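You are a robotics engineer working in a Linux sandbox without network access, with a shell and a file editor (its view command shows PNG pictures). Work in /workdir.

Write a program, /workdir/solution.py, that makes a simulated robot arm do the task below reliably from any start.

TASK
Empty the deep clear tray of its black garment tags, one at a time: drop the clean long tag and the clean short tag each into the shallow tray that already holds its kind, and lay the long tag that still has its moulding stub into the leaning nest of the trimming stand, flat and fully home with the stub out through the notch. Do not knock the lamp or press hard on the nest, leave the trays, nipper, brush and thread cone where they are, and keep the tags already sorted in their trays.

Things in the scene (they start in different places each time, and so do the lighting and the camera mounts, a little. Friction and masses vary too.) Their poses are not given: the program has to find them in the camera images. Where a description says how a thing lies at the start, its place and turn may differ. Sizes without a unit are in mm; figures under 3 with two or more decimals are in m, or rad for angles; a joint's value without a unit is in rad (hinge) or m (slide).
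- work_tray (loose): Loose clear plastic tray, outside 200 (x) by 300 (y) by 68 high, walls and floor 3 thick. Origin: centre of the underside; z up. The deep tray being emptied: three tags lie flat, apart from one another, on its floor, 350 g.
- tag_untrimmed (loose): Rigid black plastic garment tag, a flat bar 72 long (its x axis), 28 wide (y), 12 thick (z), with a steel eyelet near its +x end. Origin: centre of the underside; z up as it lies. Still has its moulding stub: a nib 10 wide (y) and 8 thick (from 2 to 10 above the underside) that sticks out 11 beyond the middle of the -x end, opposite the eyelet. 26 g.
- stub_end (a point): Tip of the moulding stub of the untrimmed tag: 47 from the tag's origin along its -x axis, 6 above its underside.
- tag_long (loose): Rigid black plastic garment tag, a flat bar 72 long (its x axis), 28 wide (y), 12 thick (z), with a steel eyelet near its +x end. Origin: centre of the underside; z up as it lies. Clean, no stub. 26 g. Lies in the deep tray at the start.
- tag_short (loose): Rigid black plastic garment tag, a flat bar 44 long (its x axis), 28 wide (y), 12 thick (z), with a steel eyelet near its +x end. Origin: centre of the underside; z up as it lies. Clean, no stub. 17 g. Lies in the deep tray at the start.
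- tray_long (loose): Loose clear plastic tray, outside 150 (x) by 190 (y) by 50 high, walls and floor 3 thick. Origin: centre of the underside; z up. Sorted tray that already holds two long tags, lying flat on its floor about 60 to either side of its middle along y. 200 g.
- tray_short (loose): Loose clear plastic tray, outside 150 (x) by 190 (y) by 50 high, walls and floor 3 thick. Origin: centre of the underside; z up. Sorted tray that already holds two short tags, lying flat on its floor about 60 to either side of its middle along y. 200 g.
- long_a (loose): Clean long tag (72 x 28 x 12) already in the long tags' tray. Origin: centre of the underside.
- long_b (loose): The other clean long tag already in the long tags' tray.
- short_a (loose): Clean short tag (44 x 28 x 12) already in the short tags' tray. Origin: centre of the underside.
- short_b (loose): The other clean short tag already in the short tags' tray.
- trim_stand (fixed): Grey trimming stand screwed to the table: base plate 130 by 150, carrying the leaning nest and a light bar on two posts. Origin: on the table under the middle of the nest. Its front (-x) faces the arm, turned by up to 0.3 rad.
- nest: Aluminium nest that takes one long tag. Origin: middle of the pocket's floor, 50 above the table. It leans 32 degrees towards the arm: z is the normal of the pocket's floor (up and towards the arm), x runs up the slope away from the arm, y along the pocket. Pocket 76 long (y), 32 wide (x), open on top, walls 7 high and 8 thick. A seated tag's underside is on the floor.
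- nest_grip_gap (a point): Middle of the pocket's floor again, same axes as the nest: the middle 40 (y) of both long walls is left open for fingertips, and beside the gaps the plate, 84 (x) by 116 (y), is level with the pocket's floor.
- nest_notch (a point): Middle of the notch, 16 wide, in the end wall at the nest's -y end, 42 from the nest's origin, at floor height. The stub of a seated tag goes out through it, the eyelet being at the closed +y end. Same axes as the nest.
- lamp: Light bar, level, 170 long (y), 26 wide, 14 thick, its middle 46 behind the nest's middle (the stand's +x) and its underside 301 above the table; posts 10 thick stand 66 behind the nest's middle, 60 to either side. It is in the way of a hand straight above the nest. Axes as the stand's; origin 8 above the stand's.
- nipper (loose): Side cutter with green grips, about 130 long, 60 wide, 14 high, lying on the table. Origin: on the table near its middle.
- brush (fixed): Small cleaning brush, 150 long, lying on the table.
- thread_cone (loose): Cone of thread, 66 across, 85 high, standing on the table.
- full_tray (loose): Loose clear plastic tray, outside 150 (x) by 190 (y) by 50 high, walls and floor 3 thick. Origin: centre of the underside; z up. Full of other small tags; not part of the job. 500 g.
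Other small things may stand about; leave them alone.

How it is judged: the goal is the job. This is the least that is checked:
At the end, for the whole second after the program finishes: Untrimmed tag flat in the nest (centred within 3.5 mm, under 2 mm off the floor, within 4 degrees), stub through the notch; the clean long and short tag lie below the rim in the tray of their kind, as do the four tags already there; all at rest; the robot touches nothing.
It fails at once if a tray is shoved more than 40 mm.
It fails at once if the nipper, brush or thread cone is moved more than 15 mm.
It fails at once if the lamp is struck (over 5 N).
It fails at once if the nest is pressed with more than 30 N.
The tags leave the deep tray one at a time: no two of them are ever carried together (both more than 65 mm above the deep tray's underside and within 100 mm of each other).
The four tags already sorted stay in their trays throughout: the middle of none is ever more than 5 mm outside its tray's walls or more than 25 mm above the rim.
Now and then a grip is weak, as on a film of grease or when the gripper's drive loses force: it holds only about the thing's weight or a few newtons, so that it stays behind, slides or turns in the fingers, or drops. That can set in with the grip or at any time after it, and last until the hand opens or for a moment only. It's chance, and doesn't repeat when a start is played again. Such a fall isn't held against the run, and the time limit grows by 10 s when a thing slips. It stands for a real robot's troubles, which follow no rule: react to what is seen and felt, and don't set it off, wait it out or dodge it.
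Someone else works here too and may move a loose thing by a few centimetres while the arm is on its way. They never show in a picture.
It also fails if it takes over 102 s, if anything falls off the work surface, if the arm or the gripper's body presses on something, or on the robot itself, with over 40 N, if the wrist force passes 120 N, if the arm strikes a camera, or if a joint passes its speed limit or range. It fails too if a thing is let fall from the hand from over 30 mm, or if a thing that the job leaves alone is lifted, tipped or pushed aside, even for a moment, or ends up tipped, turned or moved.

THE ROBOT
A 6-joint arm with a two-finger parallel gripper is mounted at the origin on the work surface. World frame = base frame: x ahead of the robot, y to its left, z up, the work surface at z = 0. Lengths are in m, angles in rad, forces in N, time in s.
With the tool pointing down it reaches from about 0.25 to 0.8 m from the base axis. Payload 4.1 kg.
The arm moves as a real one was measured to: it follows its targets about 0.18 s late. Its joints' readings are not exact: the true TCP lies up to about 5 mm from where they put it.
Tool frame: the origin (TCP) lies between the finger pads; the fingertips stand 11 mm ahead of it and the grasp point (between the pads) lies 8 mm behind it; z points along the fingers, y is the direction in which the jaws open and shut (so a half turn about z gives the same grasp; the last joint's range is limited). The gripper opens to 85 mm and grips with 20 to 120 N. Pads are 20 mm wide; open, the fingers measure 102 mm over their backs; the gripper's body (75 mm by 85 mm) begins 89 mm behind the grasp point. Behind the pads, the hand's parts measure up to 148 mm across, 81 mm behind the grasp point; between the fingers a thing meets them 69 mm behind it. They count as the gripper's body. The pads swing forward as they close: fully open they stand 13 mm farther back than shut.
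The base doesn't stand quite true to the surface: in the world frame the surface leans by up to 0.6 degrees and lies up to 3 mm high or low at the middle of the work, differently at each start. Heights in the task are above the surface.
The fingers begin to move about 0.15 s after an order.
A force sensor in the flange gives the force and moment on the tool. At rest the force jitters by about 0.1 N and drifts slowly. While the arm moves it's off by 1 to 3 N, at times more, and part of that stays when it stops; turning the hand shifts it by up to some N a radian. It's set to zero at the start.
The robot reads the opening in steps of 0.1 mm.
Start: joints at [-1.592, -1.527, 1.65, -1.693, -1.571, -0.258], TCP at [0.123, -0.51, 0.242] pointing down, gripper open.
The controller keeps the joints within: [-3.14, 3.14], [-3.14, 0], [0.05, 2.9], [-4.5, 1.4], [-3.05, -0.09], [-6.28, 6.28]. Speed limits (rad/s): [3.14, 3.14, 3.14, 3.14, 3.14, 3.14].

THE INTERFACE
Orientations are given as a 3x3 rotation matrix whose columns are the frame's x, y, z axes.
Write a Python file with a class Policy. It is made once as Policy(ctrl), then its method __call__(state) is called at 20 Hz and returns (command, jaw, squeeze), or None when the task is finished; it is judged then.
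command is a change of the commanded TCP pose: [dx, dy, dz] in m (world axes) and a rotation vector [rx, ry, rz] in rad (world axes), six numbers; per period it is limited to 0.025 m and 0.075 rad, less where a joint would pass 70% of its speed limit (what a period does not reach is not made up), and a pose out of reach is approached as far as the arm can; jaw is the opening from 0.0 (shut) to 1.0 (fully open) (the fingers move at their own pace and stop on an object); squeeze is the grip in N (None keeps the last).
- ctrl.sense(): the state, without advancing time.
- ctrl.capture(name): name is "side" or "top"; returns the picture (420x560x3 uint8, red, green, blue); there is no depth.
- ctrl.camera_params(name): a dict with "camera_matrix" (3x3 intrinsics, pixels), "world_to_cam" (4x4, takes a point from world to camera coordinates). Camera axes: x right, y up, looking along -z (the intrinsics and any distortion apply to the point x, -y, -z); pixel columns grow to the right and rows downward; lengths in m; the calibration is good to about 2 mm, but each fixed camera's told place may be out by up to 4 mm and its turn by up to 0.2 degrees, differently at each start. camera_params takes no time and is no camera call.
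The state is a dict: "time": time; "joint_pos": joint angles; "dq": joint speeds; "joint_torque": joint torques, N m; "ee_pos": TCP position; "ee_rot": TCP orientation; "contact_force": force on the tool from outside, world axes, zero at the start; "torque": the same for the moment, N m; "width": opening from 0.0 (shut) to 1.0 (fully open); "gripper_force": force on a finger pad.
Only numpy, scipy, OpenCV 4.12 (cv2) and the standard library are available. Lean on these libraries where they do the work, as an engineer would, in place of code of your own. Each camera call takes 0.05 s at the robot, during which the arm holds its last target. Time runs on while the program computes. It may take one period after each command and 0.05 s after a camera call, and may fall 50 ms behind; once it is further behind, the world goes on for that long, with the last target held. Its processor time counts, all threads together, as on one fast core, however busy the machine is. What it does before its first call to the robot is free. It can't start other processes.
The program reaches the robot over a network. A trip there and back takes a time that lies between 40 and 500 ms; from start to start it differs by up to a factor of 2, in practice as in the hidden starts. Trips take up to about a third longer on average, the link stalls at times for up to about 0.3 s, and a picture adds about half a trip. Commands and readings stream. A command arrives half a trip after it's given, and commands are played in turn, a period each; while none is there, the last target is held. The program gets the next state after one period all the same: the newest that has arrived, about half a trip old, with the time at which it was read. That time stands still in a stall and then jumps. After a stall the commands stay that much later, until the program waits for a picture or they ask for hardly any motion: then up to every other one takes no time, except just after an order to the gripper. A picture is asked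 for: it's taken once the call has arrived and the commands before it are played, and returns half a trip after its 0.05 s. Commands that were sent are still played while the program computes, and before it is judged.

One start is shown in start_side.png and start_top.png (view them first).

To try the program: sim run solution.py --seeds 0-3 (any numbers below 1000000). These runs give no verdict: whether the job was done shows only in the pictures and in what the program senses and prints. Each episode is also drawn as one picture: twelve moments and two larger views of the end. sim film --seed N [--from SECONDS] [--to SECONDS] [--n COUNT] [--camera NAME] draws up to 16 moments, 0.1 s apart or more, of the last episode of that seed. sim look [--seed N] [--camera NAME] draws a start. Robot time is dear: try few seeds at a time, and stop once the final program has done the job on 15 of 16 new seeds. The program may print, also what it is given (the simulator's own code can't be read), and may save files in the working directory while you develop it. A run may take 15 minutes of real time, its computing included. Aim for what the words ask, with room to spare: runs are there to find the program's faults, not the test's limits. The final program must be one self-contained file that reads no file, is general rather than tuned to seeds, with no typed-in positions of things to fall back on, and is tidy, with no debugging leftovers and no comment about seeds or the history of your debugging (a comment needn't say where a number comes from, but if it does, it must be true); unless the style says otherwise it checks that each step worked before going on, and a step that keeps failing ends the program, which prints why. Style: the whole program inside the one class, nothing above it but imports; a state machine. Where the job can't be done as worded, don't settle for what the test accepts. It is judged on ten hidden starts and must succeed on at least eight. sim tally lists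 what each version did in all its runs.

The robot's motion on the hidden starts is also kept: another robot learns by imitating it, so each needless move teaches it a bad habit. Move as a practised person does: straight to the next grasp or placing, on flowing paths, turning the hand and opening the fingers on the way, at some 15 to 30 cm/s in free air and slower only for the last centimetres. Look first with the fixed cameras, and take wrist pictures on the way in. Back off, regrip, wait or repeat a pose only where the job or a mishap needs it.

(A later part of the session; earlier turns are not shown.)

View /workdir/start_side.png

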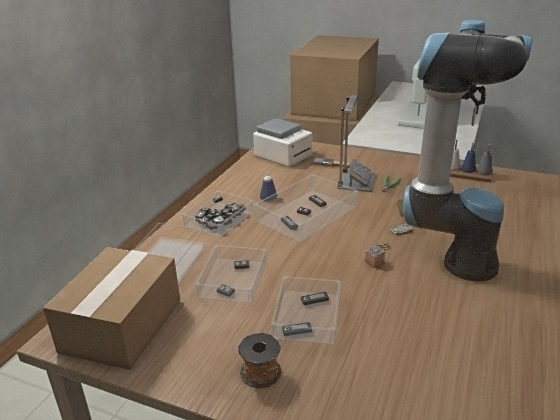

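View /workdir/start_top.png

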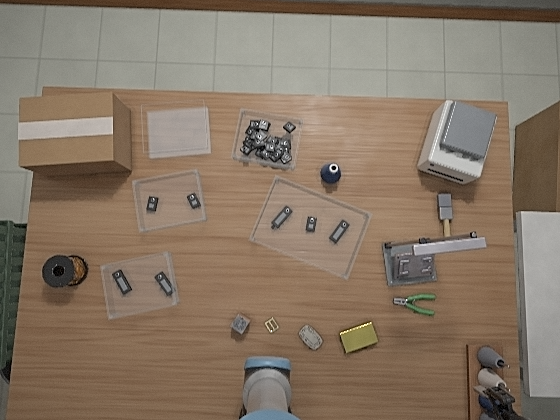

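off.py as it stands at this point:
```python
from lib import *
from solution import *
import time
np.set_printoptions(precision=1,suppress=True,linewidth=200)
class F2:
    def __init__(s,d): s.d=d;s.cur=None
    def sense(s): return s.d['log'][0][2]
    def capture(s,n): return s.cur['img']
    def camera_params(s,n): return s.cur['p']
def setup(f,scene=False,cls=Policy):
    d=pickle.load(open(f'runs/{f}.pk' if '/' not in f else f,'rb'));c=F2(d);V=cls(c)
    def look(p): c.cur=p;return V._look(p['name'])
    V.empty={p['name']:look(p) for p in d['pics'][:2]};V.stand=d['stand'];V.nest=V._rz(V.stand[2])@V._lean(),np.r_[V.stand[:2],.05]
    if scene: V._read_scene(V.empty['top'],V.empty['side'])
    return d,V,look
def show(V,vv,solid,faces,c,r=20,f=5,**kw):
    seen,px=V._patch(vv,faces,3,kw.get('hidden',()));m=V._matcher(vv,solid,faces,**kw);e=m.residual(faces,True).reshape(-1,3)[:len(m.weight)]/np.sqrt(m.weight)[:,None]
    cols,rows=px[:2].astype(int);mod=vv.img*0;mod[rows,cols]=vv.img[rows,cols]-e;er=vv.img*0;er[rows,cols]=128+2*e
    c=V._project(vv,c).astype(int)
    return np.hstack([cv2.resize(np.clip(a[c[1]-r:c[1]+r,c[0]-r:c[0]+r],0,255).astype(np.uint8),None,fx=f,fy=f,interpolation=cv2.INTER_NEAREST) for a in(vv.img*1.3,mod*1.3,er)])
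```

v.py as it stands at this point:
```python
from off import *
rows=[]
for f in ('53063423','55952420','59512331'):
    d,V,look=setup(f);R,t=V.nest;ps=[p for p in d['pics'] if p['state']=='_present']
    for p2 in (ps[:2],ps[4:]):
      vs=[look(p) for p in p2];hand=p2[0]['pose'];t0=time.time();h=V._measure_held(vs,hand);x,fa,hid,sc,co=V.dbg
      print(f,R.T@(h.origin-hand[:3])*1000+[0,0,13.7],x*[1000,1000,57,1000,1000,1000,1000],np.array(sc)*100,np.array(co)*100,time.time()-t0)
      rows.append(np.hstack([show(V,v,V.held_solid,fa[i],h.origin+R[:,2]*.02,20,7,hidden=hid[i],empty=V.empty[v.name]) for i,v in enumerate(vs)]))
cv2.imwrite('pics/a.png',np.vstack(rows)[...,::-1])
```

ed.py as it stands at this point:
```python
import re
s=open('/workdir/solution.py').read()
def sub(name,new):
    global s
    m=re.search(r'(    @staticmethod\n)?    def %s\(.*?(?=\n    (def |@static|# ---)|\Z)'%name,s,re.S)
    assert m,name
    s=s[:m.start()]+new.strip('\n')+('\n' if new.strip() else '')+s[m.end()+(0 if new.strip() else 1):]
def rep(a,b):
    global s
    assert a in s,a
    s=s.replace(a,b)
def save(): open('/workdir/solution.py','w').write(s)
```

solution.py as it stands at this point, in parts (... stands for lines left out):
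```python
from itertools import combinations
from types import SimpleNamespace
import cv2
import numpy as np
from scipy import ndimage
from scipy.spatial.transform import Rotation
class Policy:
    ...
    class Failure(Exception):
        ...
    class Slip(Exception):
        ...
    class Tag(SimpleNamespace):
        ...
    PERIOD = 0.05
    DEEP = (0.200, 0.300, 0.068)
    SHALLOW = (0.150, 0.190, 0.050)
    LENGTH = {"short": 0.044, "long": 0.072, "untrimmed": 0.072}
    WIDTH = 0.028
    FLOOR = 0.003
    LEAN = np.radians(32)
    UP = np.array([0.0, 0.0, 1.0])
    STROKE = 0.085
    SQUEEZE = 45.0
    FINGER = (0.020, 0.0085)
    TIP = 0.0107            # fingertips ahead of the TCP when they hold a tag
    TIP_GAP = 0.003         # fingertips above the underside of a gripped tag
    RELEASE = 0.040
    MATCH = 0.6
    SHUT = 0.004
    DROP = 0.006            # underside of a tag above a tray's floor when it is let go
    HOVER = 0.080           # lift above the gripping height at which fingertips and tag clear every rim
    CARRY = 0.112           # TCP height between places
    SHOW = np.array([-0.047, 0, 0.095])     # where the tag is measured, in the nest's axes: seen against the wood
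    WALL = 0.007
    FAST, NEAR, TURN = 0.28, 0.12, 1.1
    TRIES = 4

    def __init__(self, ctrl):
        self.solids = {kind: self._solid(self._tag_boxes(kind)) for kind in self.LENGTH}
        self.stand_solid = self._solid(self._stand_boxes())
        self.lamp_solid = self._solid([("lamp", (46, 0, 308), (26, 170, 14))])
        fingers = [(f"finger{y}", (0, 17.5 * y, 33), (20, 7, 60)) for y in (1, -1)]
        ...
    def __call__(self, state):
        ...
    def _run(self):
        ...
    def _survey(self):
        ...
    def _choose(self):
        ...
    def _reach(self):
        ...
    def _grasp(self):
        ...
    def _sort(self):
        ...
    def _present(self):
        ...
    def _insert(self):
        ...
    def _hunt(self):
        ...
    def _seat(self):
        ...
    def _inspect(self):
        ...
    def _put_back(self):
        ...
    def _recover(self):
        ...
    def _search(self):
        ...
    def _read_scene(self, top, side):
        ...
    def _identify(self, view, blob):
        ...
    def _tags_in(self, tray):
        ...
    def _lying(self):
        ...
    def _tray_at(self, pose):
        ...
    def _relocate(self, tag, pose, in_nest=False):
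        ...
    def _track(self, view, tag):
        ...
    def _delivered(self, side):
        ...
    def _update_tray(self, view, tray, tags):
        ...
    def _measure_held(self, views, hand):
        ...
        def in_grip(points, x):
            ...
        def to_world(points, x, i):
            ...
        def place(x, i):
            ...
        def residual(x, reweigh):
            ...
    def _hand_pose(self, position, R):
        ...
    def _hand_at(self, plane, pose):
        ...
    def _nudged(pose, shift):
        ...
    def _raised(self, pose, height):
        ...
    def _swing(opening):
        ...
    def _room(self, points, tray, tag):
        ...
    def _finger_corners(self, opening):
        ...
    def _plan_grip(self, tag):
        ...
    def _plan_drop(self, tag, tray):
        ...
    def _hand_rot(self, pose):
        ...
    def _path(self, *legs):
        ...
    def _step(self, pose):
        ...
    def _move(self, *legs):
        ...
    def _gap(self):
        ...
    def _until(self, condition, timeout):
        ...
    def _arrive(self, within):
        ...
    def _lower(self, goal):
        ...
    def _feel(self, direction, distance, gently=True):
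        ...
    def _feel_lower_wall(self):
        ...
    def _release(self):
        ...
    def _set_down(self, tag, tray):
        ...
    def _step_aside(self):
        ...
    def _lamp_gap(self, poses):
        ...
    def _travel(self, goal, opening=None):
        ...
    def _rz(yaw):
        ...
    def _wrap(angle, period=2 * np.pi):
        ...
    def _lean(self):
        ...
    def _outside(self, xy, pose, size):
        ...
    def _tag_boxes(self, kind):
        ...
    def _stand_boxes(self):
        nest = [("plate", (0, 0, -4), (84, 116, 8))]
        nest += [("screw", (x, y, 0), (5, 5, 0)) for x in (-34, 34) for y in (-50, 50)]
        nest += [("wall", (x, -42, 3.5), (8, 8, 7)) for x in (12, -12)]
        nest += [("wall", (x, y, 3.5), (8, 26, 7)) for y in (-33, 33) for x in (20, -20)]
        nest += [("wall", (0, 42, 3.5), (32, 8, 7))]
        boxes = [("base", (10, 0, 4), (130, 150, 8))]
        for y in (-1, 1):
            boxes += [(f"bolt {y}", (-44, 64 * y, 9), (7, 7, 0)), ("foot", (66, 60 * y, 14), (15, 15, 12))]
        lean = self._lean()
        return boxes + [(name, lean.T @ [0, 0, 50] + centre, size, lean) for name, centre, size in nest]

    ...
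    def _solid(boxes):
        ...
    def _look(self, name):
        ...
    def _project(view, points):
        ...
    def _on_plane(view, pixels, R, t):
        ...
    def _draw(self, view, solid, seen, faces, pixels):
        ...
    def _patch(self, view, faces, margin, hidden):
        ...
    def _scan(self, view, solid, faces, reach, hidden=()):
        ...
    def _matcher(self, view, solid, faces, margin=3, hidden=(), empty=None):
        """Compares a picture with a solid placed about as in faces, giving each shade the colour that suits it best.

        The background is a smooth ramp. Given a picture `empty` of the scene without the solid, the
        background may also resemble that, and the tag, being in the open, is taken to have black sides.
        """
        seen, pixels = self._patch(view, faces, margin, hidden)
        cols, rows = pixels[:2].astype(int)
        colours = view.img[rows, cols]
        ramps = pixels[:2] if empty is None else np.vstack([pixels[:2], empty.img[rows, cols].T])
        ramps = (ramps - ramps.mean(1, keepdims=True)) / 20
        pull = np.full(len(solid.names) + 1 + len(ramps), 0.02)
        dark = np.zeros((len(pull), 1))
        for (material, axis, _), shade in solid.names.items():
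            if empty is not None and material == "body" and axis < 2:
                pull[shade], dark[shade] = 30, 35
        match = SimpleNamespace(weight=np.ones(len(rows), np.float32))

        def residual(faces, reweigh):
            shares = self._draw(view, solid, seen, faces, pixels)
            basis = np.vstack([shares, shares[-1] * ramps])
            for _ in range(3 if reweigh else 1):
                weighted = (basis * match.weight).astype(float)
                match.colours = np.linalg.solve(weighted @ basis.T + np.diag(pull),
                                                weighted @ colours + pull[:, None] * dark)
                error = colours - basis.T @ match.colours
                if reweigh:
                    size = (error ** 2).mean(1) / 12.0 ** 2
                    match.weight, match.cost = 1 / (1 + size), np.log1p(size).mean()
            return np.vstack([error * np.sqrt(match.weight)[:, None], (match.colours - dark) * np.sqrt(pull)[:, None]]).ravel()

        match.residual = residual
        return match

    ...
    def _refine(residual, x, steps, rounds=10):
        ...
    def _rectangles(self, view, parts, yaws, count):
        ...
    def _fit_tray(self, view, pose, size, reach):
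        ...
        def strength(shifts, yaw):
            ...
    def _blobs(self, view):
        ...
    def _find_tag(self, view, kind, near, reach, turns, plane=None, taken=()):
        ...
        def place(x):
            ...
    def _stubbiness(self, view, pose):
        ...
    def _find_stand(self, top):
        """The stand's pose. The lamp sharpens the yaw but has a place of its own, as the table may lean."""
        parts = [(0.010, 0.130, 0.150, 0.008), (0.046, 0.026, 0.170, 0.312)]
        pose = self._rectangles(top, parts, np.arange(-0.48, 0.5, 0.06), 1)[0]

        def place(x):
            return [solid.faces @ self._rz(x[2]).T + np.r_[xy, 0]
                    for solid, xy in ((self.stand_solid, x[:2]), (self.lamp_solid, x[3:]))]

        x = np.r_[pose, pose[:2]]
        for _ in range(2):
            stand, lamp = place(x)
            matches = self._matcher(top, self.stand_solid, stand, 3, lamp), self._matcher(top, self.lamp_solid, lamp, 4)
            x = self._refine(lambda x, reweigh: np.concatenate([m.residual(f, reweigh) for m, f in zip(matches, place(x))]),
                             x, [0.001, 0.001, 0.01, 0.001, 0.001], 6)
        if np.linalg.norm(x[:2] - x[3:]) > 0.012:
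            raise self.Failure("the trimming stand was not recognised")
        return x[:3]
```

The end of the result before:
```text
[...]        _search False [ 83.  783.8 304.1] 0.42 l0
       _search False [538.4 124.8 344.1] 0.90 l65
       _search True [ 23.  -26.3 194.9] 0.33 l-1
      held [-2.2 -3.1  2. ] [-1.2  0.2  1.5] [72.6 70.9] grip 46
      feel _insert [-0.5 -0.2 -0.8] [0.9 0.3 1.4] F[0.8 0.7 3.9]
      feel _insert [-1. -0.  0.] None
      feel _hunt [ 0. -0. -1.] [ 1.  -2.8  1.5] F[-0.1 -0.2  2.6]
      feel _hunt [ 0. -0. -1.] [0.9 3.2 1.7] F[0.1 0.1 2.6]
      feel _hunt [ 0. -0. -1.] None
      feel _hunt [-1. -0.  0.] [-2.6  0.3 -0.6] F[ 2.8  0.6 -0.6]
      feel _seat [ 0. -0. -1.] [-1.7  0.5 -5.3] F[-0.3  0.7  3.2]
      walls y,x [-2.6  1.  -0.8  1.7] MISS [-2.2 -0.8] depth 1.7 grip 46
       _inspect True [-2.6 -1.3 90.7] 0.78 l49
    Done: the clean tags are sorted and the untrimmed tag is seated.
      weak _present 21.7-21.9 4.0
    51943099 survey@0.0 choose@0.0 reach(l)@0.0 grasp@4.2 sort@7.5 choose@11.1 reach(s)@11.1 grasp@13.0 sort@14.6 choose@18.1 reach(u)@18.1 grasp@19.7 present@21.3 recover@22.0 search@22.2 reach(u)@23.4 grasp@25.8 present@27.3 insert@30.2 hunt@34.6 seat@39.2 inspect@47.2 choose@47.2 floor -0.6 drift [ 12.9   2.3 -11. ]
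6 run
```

```bash
cd /workdir; cat > v.py <<'E'
from off import *
def rect(img,P,R,t,nx=110,ny=136,res=.00033):
    nx=int(nx/1000/res);ny=int(ny/1000/res)
    H=P@np.r_[np.c_[-R[:,1]*res,-R[:,0]*res,t+(R[:,0]*(nx//2)+R[:,1]*(ny//2))*res],[[0,0,1]]]
    im=cv2.warpPerspective(img,H,(ny,nx),flags=cv2.INTER_CUBIC|cv2.WARP_INVERSE_MAP)
    px=lambda x,y:(int(round(ny//2-y/1000/res)),int(round(nx//2-x/1000/res)))
    for x in(-34,34):
        for y in(-50,50): cv2.circle(im,px(x,y),12,(255,0,0))
    cv2.rectangle(im,px(42,58),px(-42,-58),(255,0,0))
    return im
rows=[];r2=[]
for f in '46534091 55952417 59522331 62962671 53802516 51943099'.split():
    d,V,look=setup(f);R,t=V.nest;p=d['pics'][0];q=d['pics'][-1]
    r2.append(np.hstack([rect(a['img'],Pm(p['p']),R,t) for a in(p,q)]))
    p2=[p for p in d['pics'] if p['state']=='_present'][-2:];vs=[look(p) for p in p2];h=V._measure_held(vs,p2[0]['pose']);x,fa,hid,sc,co=V.dbg
    rows.append(np.hstack([show(V,v,V.held_solid,fa[i],h.origin+R[:,2]*.02,20,7,hidden=hid[i],empty=V.empty[v.name]) for i,v in enumerate(vs)]))
cv2.imwrite('pics/a.png',np.vstack(rows)[...,::-1]);cv2.imwrite('pics/b.png',np.vstack([np.hstack(r2[i:i+2]) for i in(0,2,4)])[...,::-1])
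E
OMP_NUM_THREADS=1 python3 v.py
```

View /workdir/pics/a.png

View /workdir/pics/b.png

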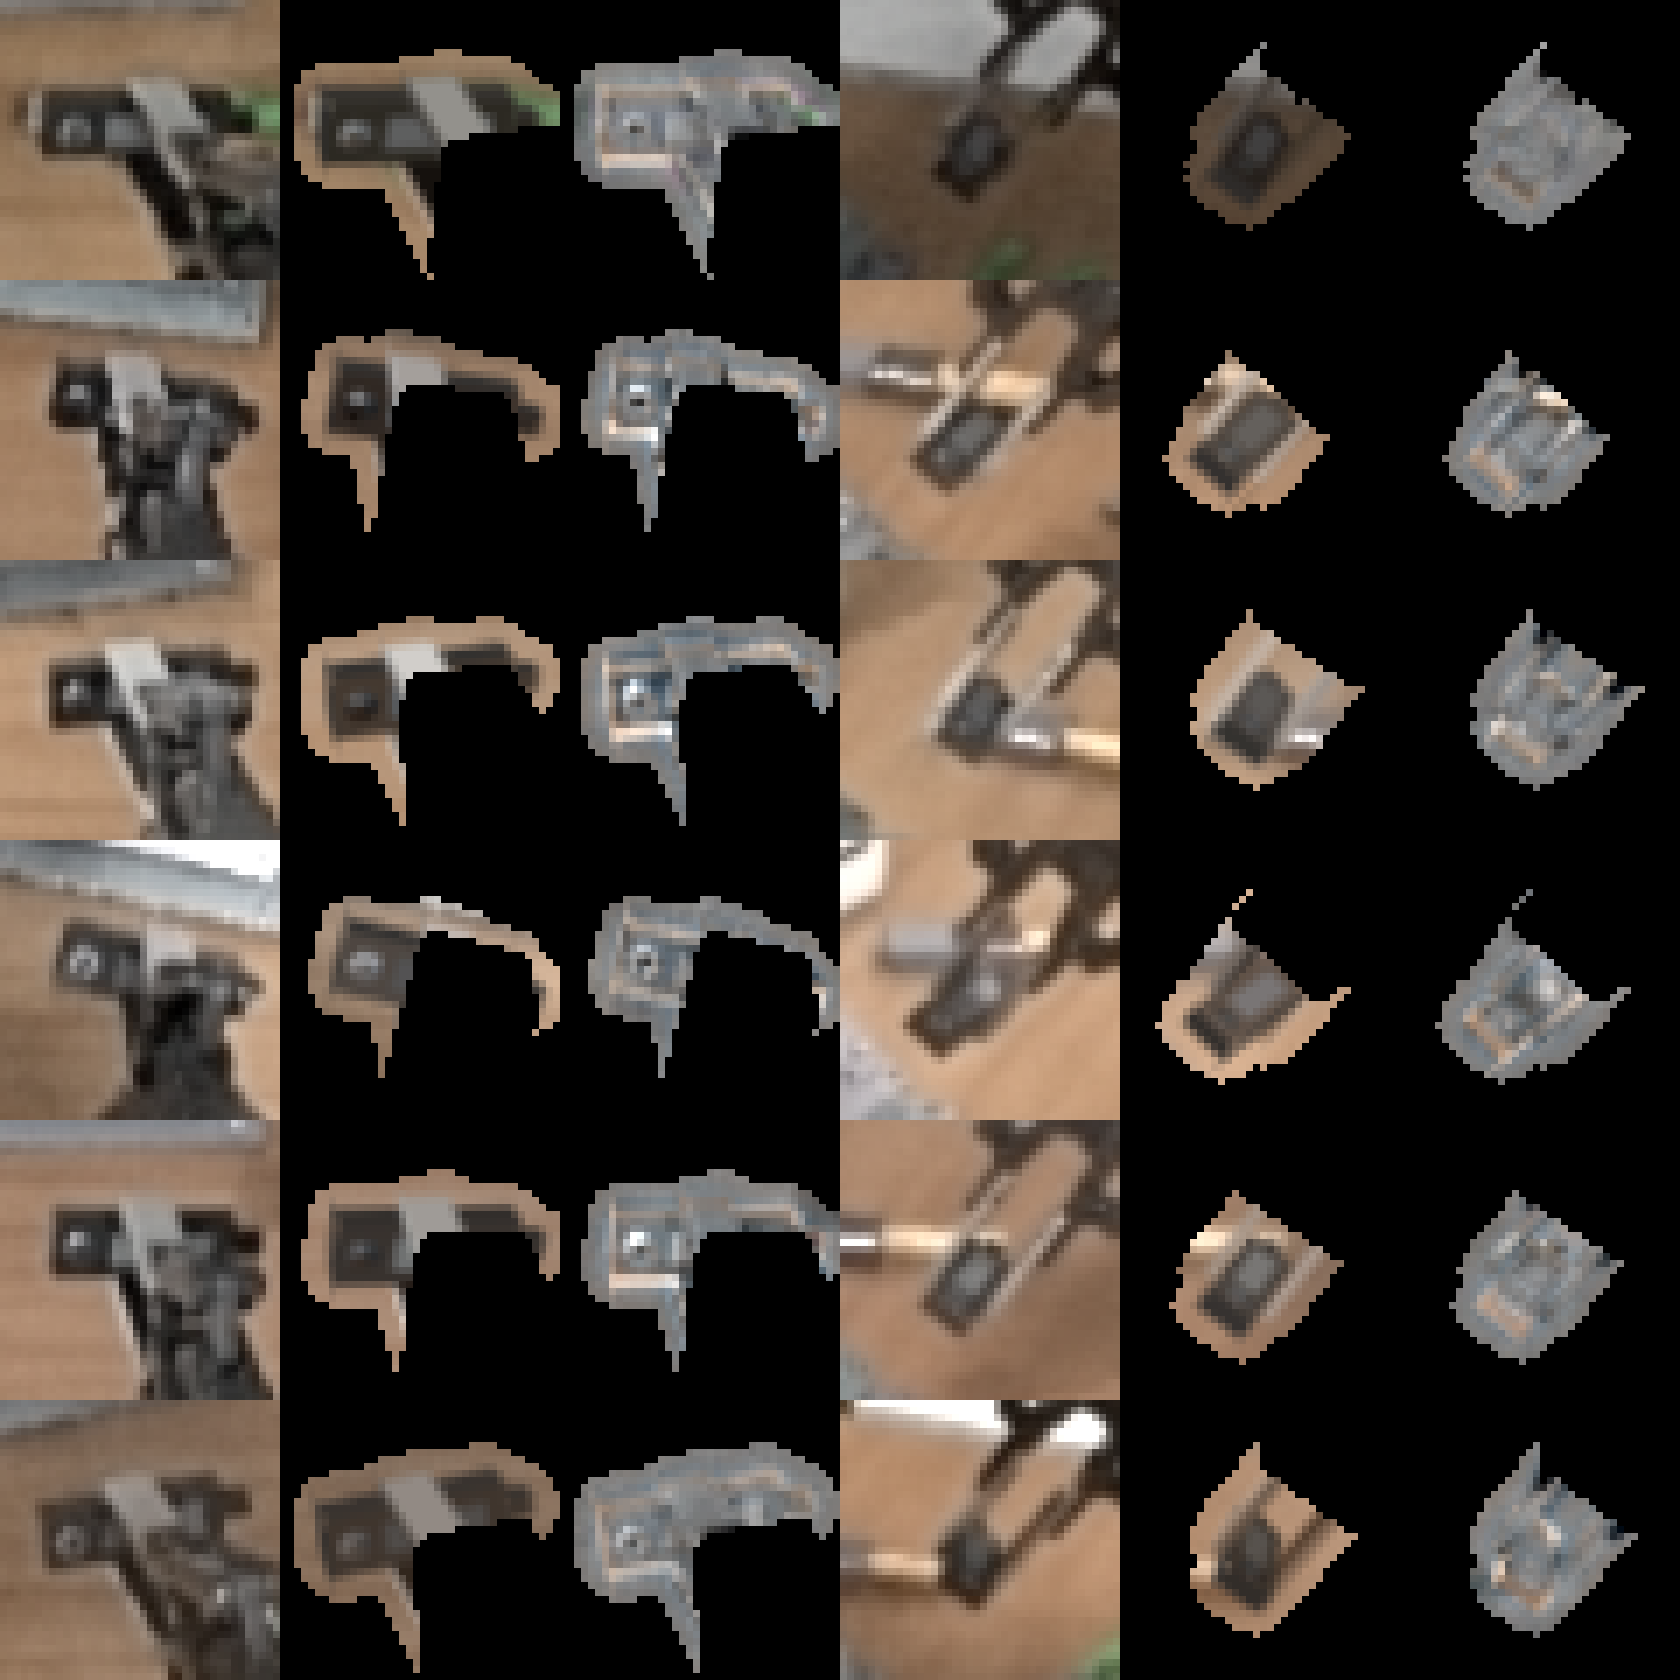

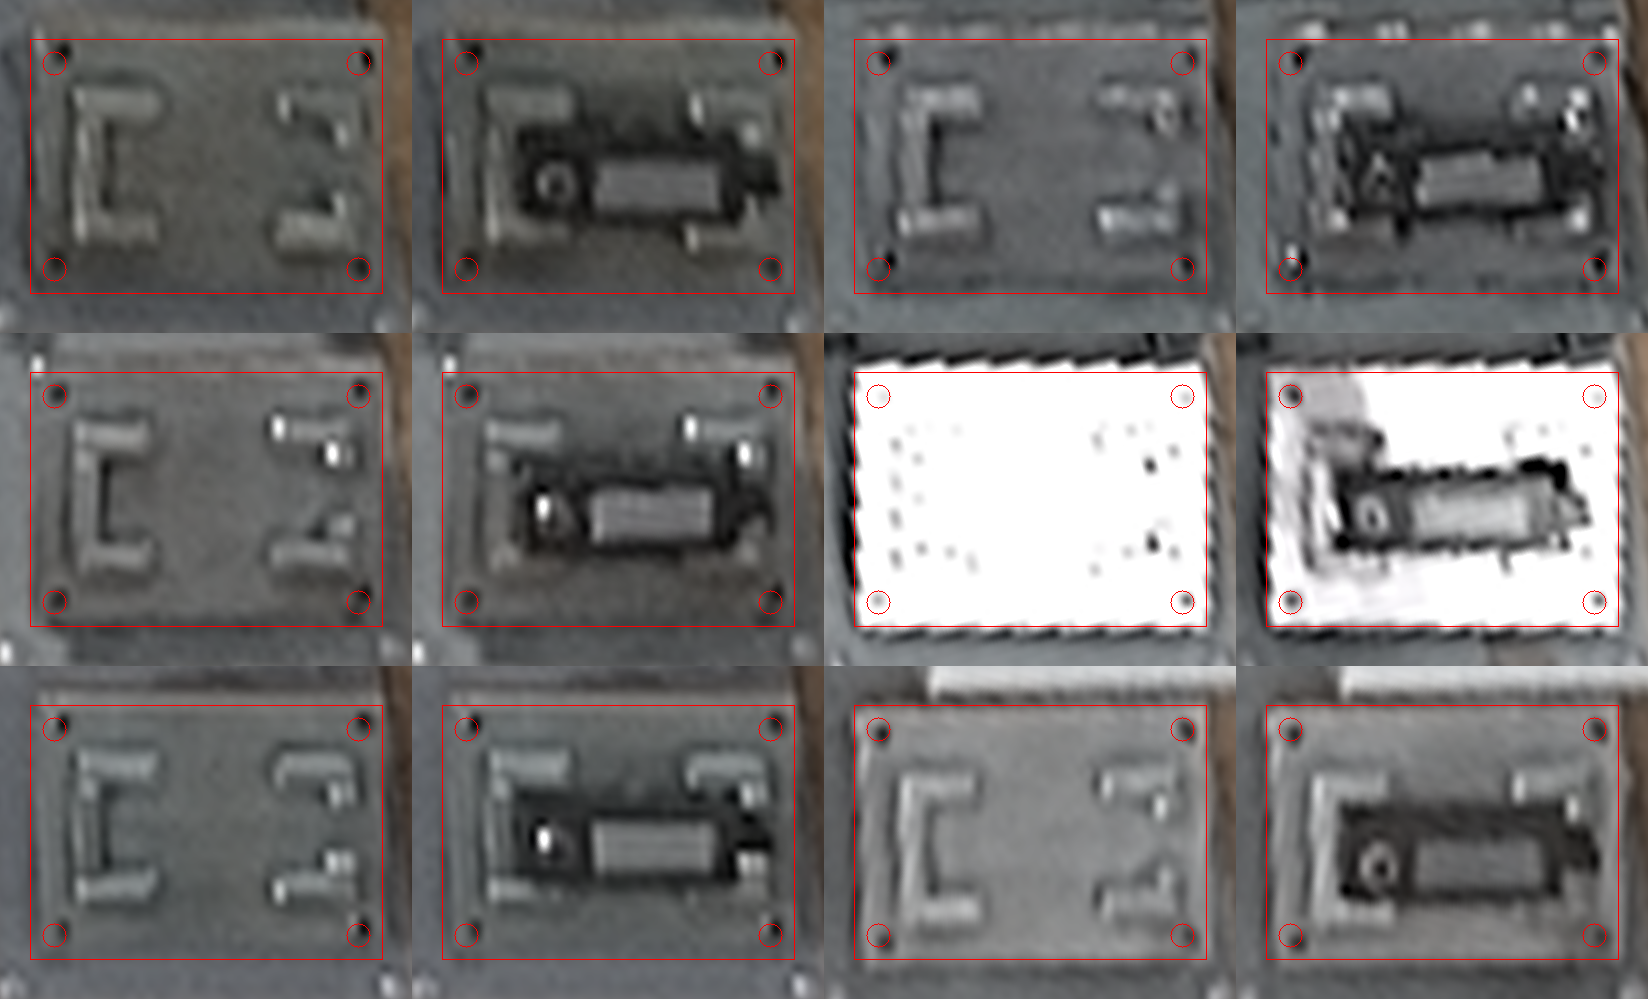

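```bash
cd /workdir; python3 - <<'E'
from ed import *
rep('''            raise self.Failure("the trimming stand was not recognised")
        return x[:3]
''','''            raise self.Failure("the trimming stand was not recognised")
        return self._centre_on_screws(top, x[:3])

    def _centre_on_screws(self, top, stand):
        """Shift the stand's pose onto the four dark screws of the nest's plate, unless glare hides them."""
        grey = top.channels[0]
        darkness = np.log(cv2.medianBlur(grey, 5) + 20) - np.log(cv2.GaussianBlur(grey, (0, 0), 0.6) + 20)
        shifts = np.mgrid[-0.005:0.0051:0.0002, -0.005:0.0051:0.0002].reshape(2, -1).T
        screws = np.array(self.SCREWS) / 1000 @ (self._rz(stand[2]) @ self._lean()).T + np.r_[stand[:2], 0.05]
        u, v = self._project(top, screws[:, None] + np.c_[shifts, np.zeros(len(shifts))]).transpose(2, 0, 1)
        score = np.tanh(ndimage.map_coordinates(darkness, [v, u], order=2) / 0.4).mean(0)
        self.dbg4 = score.max(), shifts[score.argmax()]
        return stand + np.r_[shifts[score.argmax()], 0] * (score.max() > 0.12)
''')
rep('''[("screw", (x, y, 0), (5, 5, 0)) for x in (-34, 34) for y in (-50, 50)]''','''[("screw", centre, (5, 5, 0)) for centre in self.SCREWS]''')
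rep("    WALL = 0.007\n","    WALL = 0.007\n    SCREWS = [(x, y, 0.3) for x in (-34, 34) for y in (-50, 50)]\n")
save()
E
cat > v.py <<'E'
from off import *
def rect(img,P,R,t,nx=110,ny=136,res=.00033):
    nx=int(nx/1000/res);ny=int(ny/1000/res)
    H=P@np.r_[np.c_[-R[:,1]*res,-R[:,0]*res,t+(R[:,0]*(nx//2)+R[:,1]*(ny//2))*res],[[0,0,1]]]
    im=cv2.warpPerspective(img,H,(ny,nx),flags=cv2.INTER_CUBIC|cv2.WARP_INVERSE_MAP)
    px=lambda x,y:(int(round(ny//2-y/1000/res)),int(round(nx//2-x/1000/res)))
    for x in(-34,34):
        for y in(-50,50): cv2.circle(im,px(x,y),12,(255,0,0))
    return im
r=[]
for k in range(16):
    d=load(k);V=Policy(Fake(d));v=V._look('top');st=V._find_stand(v);a=V.dbg4;V.ctrl.i=1;st2=V._find_stand(V._look('top'))
    print(k,'%.2f'%a[0],a[1]*1000,(st2-st)*[1000,1000,57])
    r.append(rect(d['top'][0],v.P,V._rz(st[2])@V._lean(),np.r_[st[:2],.05]))
cv2.imwrite('pics/b.png',np.vstack([np.hstack(r[i:i+4]) for i in(0,4,8,12)])[...,::-1])
E
OMP_NUM_THREADS=1 python3 v.py
```

View /workdir/pics/b.png

```text
0 0.56 [0.8 1.4] [-0. -0.  0.]
1 0.50 [ 2.2 -2.4] [-0.1  0.   0. ]
2 0.49 [ 1.6 -3.2] [-0.  0. -0.]
3 0.50 [ 2.  -1.4] [ 0.  -0.2 -0. ]
4 0.12 [ 0.8 -0.8] [0. 0. 0.]
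5 0.50 [ 2.  -2.8] [-0.1 -0.  -0. ]
6 0.42 [-0.6 -2. ] [0. 0. 0.]
7 0.53 [0.8 3.2] [-0.1 -0.1  0. ]
8 0.44 [-2.2 -1.6] [-0.2 -0.1 -0. ]
9 0.51 [ 2.6 -2.4] [-0.  -0.2 -0. ]
10 0.45 [-1.2  3.2] [ 0.2 -0.   0. ]
11 0.45 [-0.2 -1.2] [ 0.   0.2 -0. ]
12 0.55 [ 1.6 -1.4] [ 0. -0.  0.]
13 0.51 [ 2.6 -1.8] [ 0.1 -0.1 -0. ]
14 0.52 [ 1.2 -1.4] [-0.2  0.   0. ]
15 0.23 [ 2.6 -1.8] [ 0.2 -0.8  0. ]
```

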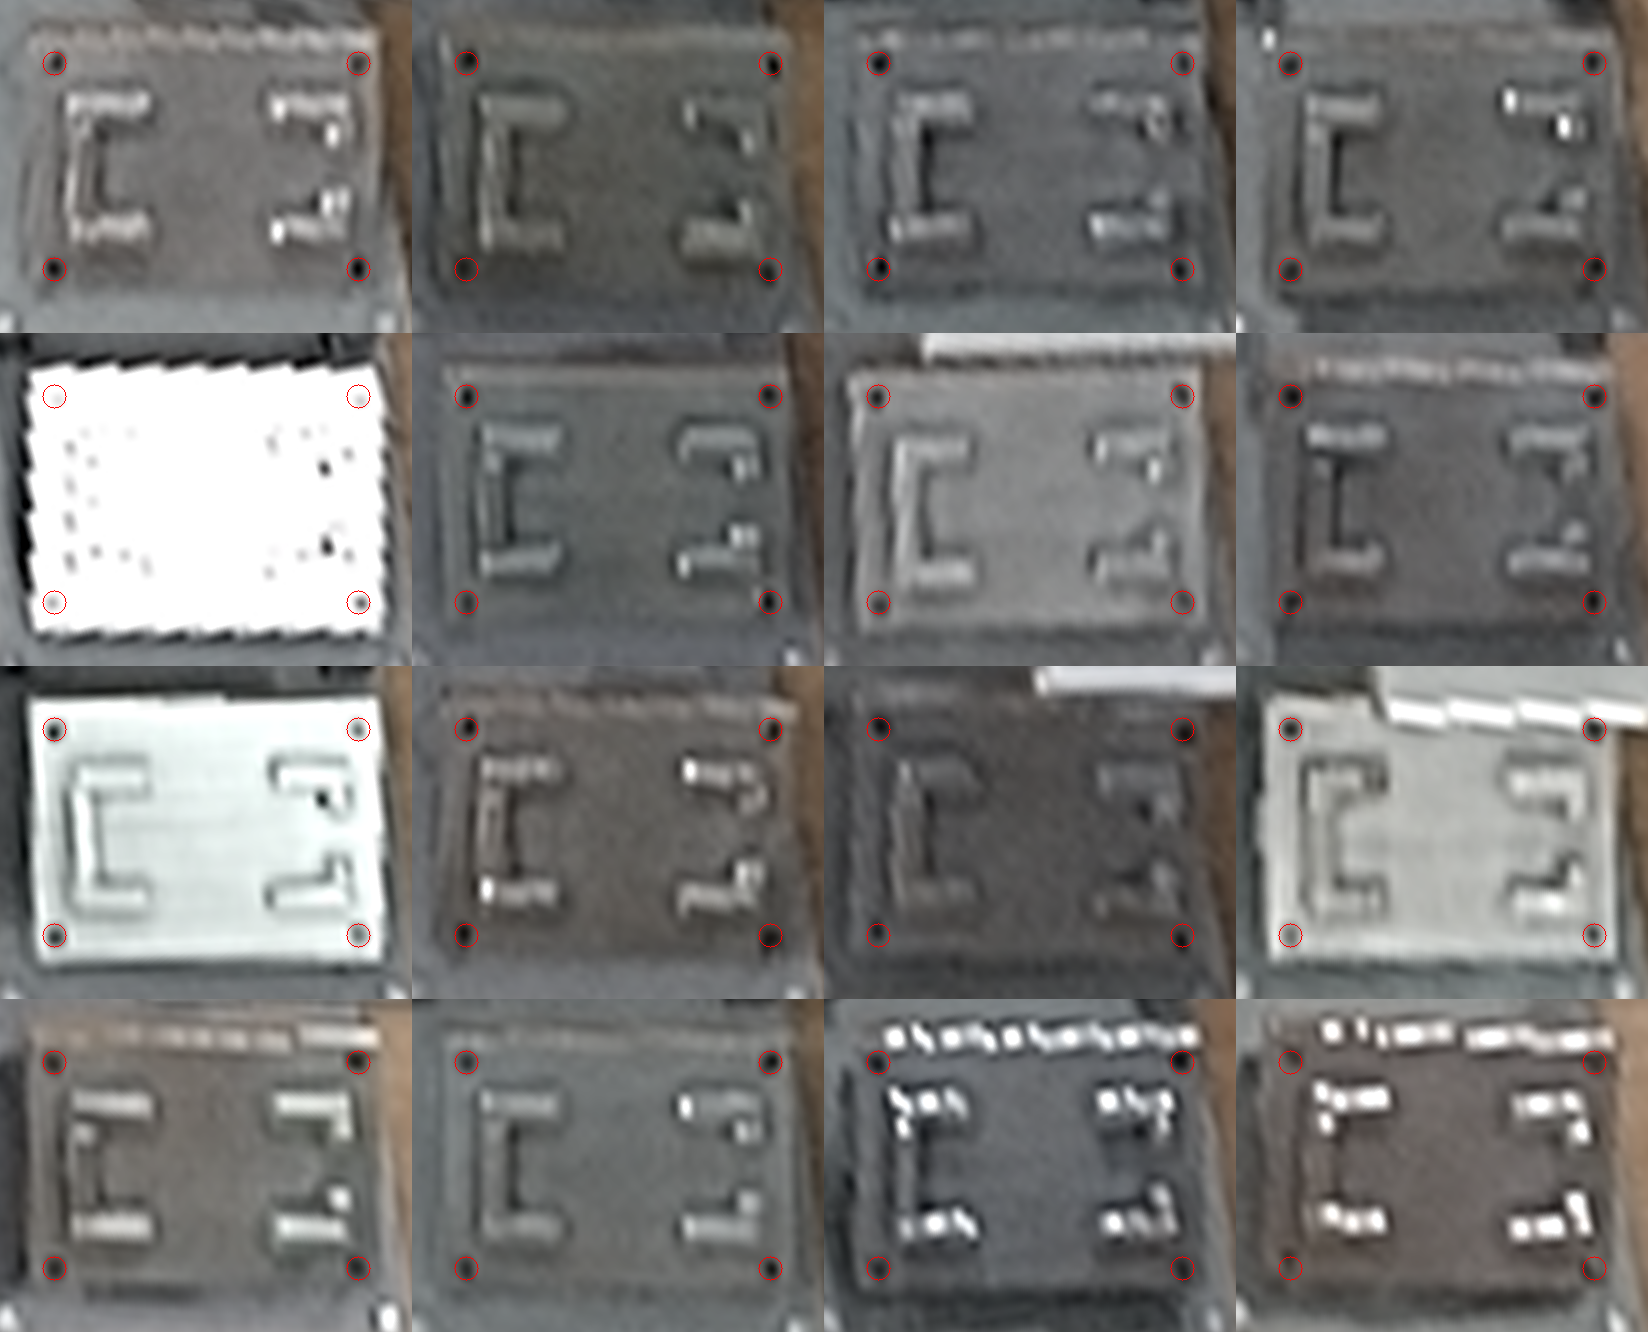

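```bash
cd /workdir; sed -i 's/np.mgrid\[-0.005:0.0051:0.0002, -0.005:0.0051:0.0002\]/np.mgrid[-0.006:0.0061:0.0002, -0.006:0.0061:0.0002]/' solution.py
cat > ev.py <<'E'
from off import *
import glob,sys,itertools
from multiprocessing import Pool
def prep(f):
    d,V,look=setup(f);V.stand=V._find_stand(V.empty['top']);V.nest=V._rz(V.stand[2])@V._lean(),np.r_[V.stand[:2],.05]
    p2=[p for p in d['pics'] if p['state']=='_present'][-2:]
    return d,V,[look(p) for p in p2],p2[0]['pose']
FILES=[f for f in sorted(glob.glob('runs/*.pk')) if (lambda n:'truth' in n and 'nominal' not in n)(pickle.load(open(f,'rb'))['notes'])]
def miss(d,V,vs,hand):
    R,t=V.nest;h=V._measure_held(vs,hand);e=R.T@(h.origin-(t+hand[:3]-d['notes']['truth']));g=R.T@(h.origin-vs[0].eye)
    return np.r_[(e-g*e[2]/g[2])[:2]*1000,V.dbg[0][:3]*[1000,1000,57],np.array(V.dbg[4])*100]
if __name__=='__main__':
  D=[prep(f) for f in FILES];print(FILES)
  for d,V,vs,hand in D:
    o=[]
    for (a,b) in zip(d['log'],d['log'][1:]):
        if a[3]=='_sort' and a[1]==0 and b[1]>0:
            m=max((V._find_tag(vs[0],k,a[0][[0,1,3]],.015,[0,np.pi]) for k in('long','short')),key=lambda m:m.score);o.append(np.r_[(m.pose-a[0][[0,1,3]])[:2]*1000,V._wrap(m.pose[2]-a[0][3],np.pi)*57.3])
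    print(o,np.diff(d['notes']['hits'][1])*1000)
  def run(a):
    th,gap,shr,pull=a;out=[]
    for d,V,vs,hand in D:
        fi=[(f"finger{y}",(0,(gap+th/2)*y,33),(20,th,60)) for y in (1,-1)];tb=V._tag_boxes('untrimmed')
        tb[1]=('body',(0,0,6+shr/2),(72-shr/3,28-shr/3,12-shr));V.PULL=pull
        V.held_solid=V._solid(fi[:1]+tb+fi[1:]);out.append(miss(d,V,vs,hand))
    return np.array(out)
  A=list(itertools.product((4,5.5,7),(13,14),(0,3),(0.02,30)))
  with Pool(4) as p:
    for a,o in zip(A,p.map(run,A)): print(a,'mean',o.mean(0),'sd',o.std(0)[:5],o[:,0],o[:,1])
E
sed -i 's/pull\[shade\], dark\[shade\] = 30, 35/pull[shade], dark[shade] = self.PULL, 35/; s/^    WALL = 0.007/    PULL = 30\n    WALL = 0.007/' solution.py
OMP_NUM_THREADS=1 OPENBLAS_NUM_THREADS=1 python3 ev.py
```

```text
['runs/46534091.pk', 'runs/51943099.pk', 'runs/53802516.pk', 'runs/55952417.pk', 'runs/59522331.pk', 'runs/62962671.pk']
[array([ 0.9,  6.5, -0.3]), array([-0.7,  6.7,  0.5])] [4.3]
[array([ 1. , -1.7, -0.4]), array([-0.4, -1.6, -4.4])] [2.5]
[array([ 3.1,  0.2, -1.9]), array([-0.9,  2.8,  0.2])] [4.1]
[array([ 1.5, -0.2, -0.3]), array([2.8, 1.5, 3.5])] [2.6]
[array([ 1.8, -3.2, -3.6]), array([-1.3, -3.5, -0.9])] [1.9]
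[array([ 2.2, -0.9, -2.1]), array([ 1.8,  0.8, -0.2])] [3.9]
(4, 13, 0, 0.02) mean [ 1.9  2.6 -0.3 -0.5  0.3 26.1 30.2] sd [1.1 0.6 3.1 0.6 0.7] [ 3.5  2.1  2.9  1.4  1.7 -0. ] [2.9 2.4 3.2 1.4 2.4 3.1]
(4, 13, 0, 30) mean [-1.2  1.2 -0.4 -1.5  0.9 43.6 36.9] sd [0.8 0.5 3.4 1.3 1.3] [ 0.1 -0.8 -0.8 -1.4 -1.8 -2.6] [1.3 1.4 1.8 0.2 1.3 1.3]
(4, 13, 3, 0.02) mean [ 1.   2.5  0.2 -0.6  1.4 23.  26.8] sd [0.6 0.5 3.3 0.5 1. ] [ 1.5  1.2  1.4  1.1  1.2 -0.3] [2.5 2.3 2.9 1.6 2.2 3.3]
(4, 13, 3, 30) mean [ 0.2  1.8 -0.  -0.3  1.9 29.9 32.3] sd [0.8 0.6 3.3 1.  0.9] [ 1.   0.7  0.7 -0.2  0.1 -1.4] [2.2 1.8 2.5 0.7 1.7 2.1]
(4, 14, 0, 0.02) mean [ 1.8  2.6 -0.   0.4  0.4 25.2 29.4] sd [1.1 0.5 3.7 0.7 0.6] [ 3.3  2.   2.9  1.4  1.6 -0.1] [2.9 2.5 3.2 1.5 2.4 2.9]
(4, 14, 0, 30) mean [-1.2  1.3 -0.5 -1.   1.1 42.1 35.3] sd [0.8 0.5 3.4 0.8 1.3] [ 0.1 -0.7 -0.9 -1.2 -1.9 -2.3] [1.6 1.4 2.  0.2 1.2 1.3]
(4, 14, 3, 0.02) mean [ 0.9  2.4  0.3  0.2  1.6 22.2 25.7] sd [0.7 0.5 3.8 0.4 0.8] [ 1.5  1.1  1.3  1.   1.1 -0.5] [2.5 2.2 2.9 1.6 2.2 2.8]
(4, 14, 3, 30) mean [ 0.1  1.8  0.  -0.1  1.9 28.4 29.9] sd [0.8 0.6 3.6 0.5 0.9] [ 1.   0.7  0.7 -0.2  0.  -1.3] [2.2 1.8 2.5 0.8 1.7 2.1]
(5.5, 13, 0, 0.02) mean [ 1.8  2.4 -0.4  0.6  0.6 25.1 26.5] sd [1.1 0.7 3.6 0.8 1.1] [ 3.3  1.9  2.9  1.1  1.6 -0.1] [2.9 2.3 3.2 1.  2.4 2.9]
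(5.5, 13, 0, 30) mean [-1.2  1.3 -0.6 -0.7  1.  41.6 34.6] sd [0.8 0.5 3.2 0.9 1.3] [ 0.2 -0.7 -1.  -1.3 -1.9 -2.4] [1.6 1.3 2.  0.2 1.3 1.3]
(5.5, 13, 3, 0.02) mean [ 0.9  2.4  0.1  0.4  1.5 22.  25.6] sd [0.6 0.5 3.7 0.5 1. ] [ 1.4  1.1  1.3  1.   1.  -0.5] [2.5 2.2 2.9 1.6 2.2 2.9]
(5.5, 13, 3, 30) mean [ 0.1  1.8  0.   0.2  1.9 28.  29.5] sd [0.8 0.6 3.7 0.5 0.9] [ 0.9  0.7  0.7 -0.3 -0.1 -1.3] [2.2 1.7 2.6 0.8 1.7 2. ]
(5.5, 14, 0, 0.02) mean [ 1.7  2.4 -0.4  1.5  0.8 25.2 26.1] sd [1.2 0.7 3.7 0.8 1.2] [ 3.3  1.8  2.8  0.8  1.7 -0.3] [2.9 2.3 3.2 0.9 2.6 2.7]
(5.5, 14, 0, 30) mean [-1.3  1.3 -0.3 -0.2  0.9 40.6 32.5] sd [0.8 0.6 3.7 0.6 1.3] [-0.  -1.  -1.  -1.3 -2.1 -2.4] [1.7 1.2 2.  0.2 1.3 1.2]
(5.5, 14, 3, 0.02) mean [ 0.8  2.4  0.1  1.3  1.7 22.6 24.7] sd [0.7 0.5 3.8 0.6 0.9] [ 1.3  1.1  1.1  0.8  1.  -0.7] [2.5 2.2 2.9 1.6 2.2 2.8]
(5.5, 14, 3, 30) mean [ 0.1  1.8 -0.1  1.   1.9 28.  28.9] sd [0.7 0.6 3.7 0.5 0.9] [ 0.9  0.6  0.7 -0.4 -0.1 -1.3] [2.2 1.8 2.6 0.8 1.7 2. ]
(7, 13, 0, 0.02) mean [ 1.6  2.4 -0.5  1.8  0.9 25.2 26.3] sd [1.2 0.7 3.7 1.  1.2] [ 3.2  1.7  2.8  0.8  1.7 -0.3] [2.9 2.3 3.2 0.9 2.6 2.6]
(7, 13, 0, 30) mean [-1.4  1.3 -0.4  0.   1.  40.1 33.1] sd [0.8 0.6 3.7 0.5 1.3] [ 0.  -0.9 -1.2 -1.4 -2.1 -2.5] [1.7 1.3 2.  0.2 1.4 1.2]
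(7, 13, 3, 0.02) mean [ 0.7  2.3 -0.1  1.7  1.7 22.4 24.7] sd [0.7 0.4 3.8 0.7 0.7] [ 1.3  1.   1.   0.8  1.  -0.8] [2.5 2.2 2.9 1.6 2.2 2.8]
(7, 13, 3, 30) mean [-0.   1.8 -0.3  1.3  1.8 27.9 28.6] sd [0.8 0.5 3.7 0.6 0.8] [ 0.9  0.6  0.7 -0.5 -0.3 -1.3] [2.2 1.7 2.6 0.8 1.7 2. ]
(7, 14, 0, 0.02) mean [ 1.5  2.4 -0.4  2.3  0.9 25.9 27.5] sd [1.2 0.7 3.8 1.2 1.3] [ 3.   1.7  2.8  0.5  1.4 -0.2] [2.8 2.3 3.2 0.9 2.5 2.8]
(7, 14, 0, 30) mean [-1.5  1.2 -0.6  0.8  0.7 39.7 33.2] sd [0.8 0.5 3.8 0.6 1.2] [-0.2 -1.2 -1.3 -1.5 -2.2 -2.5] [1.7 1.1 1.9 0.2 1.3 1.2]
(7, 14, 3, 0.02) mean [ 0.7  2.4 -0.1  2.1  1.7 23.2 26.3] sd [0.7 0.4 3.9 1.1 0.9] [ 1.2  1.   1.   0.6  0.8 -0.8] [2.5 2.2 2.9 1.6 2.2 2.9]
(7, 14, 3, 30) mean [-0.1  1.9 -0.3  2.   1.8 28.2 29.1] sd [0.8 0.5 3.7 0.7 0.8] [ 0.8  0.5  0.7 -0.6 -0.4 -1.4] [2.2 1.7 2.6 0.9 1.7 2. ]
```

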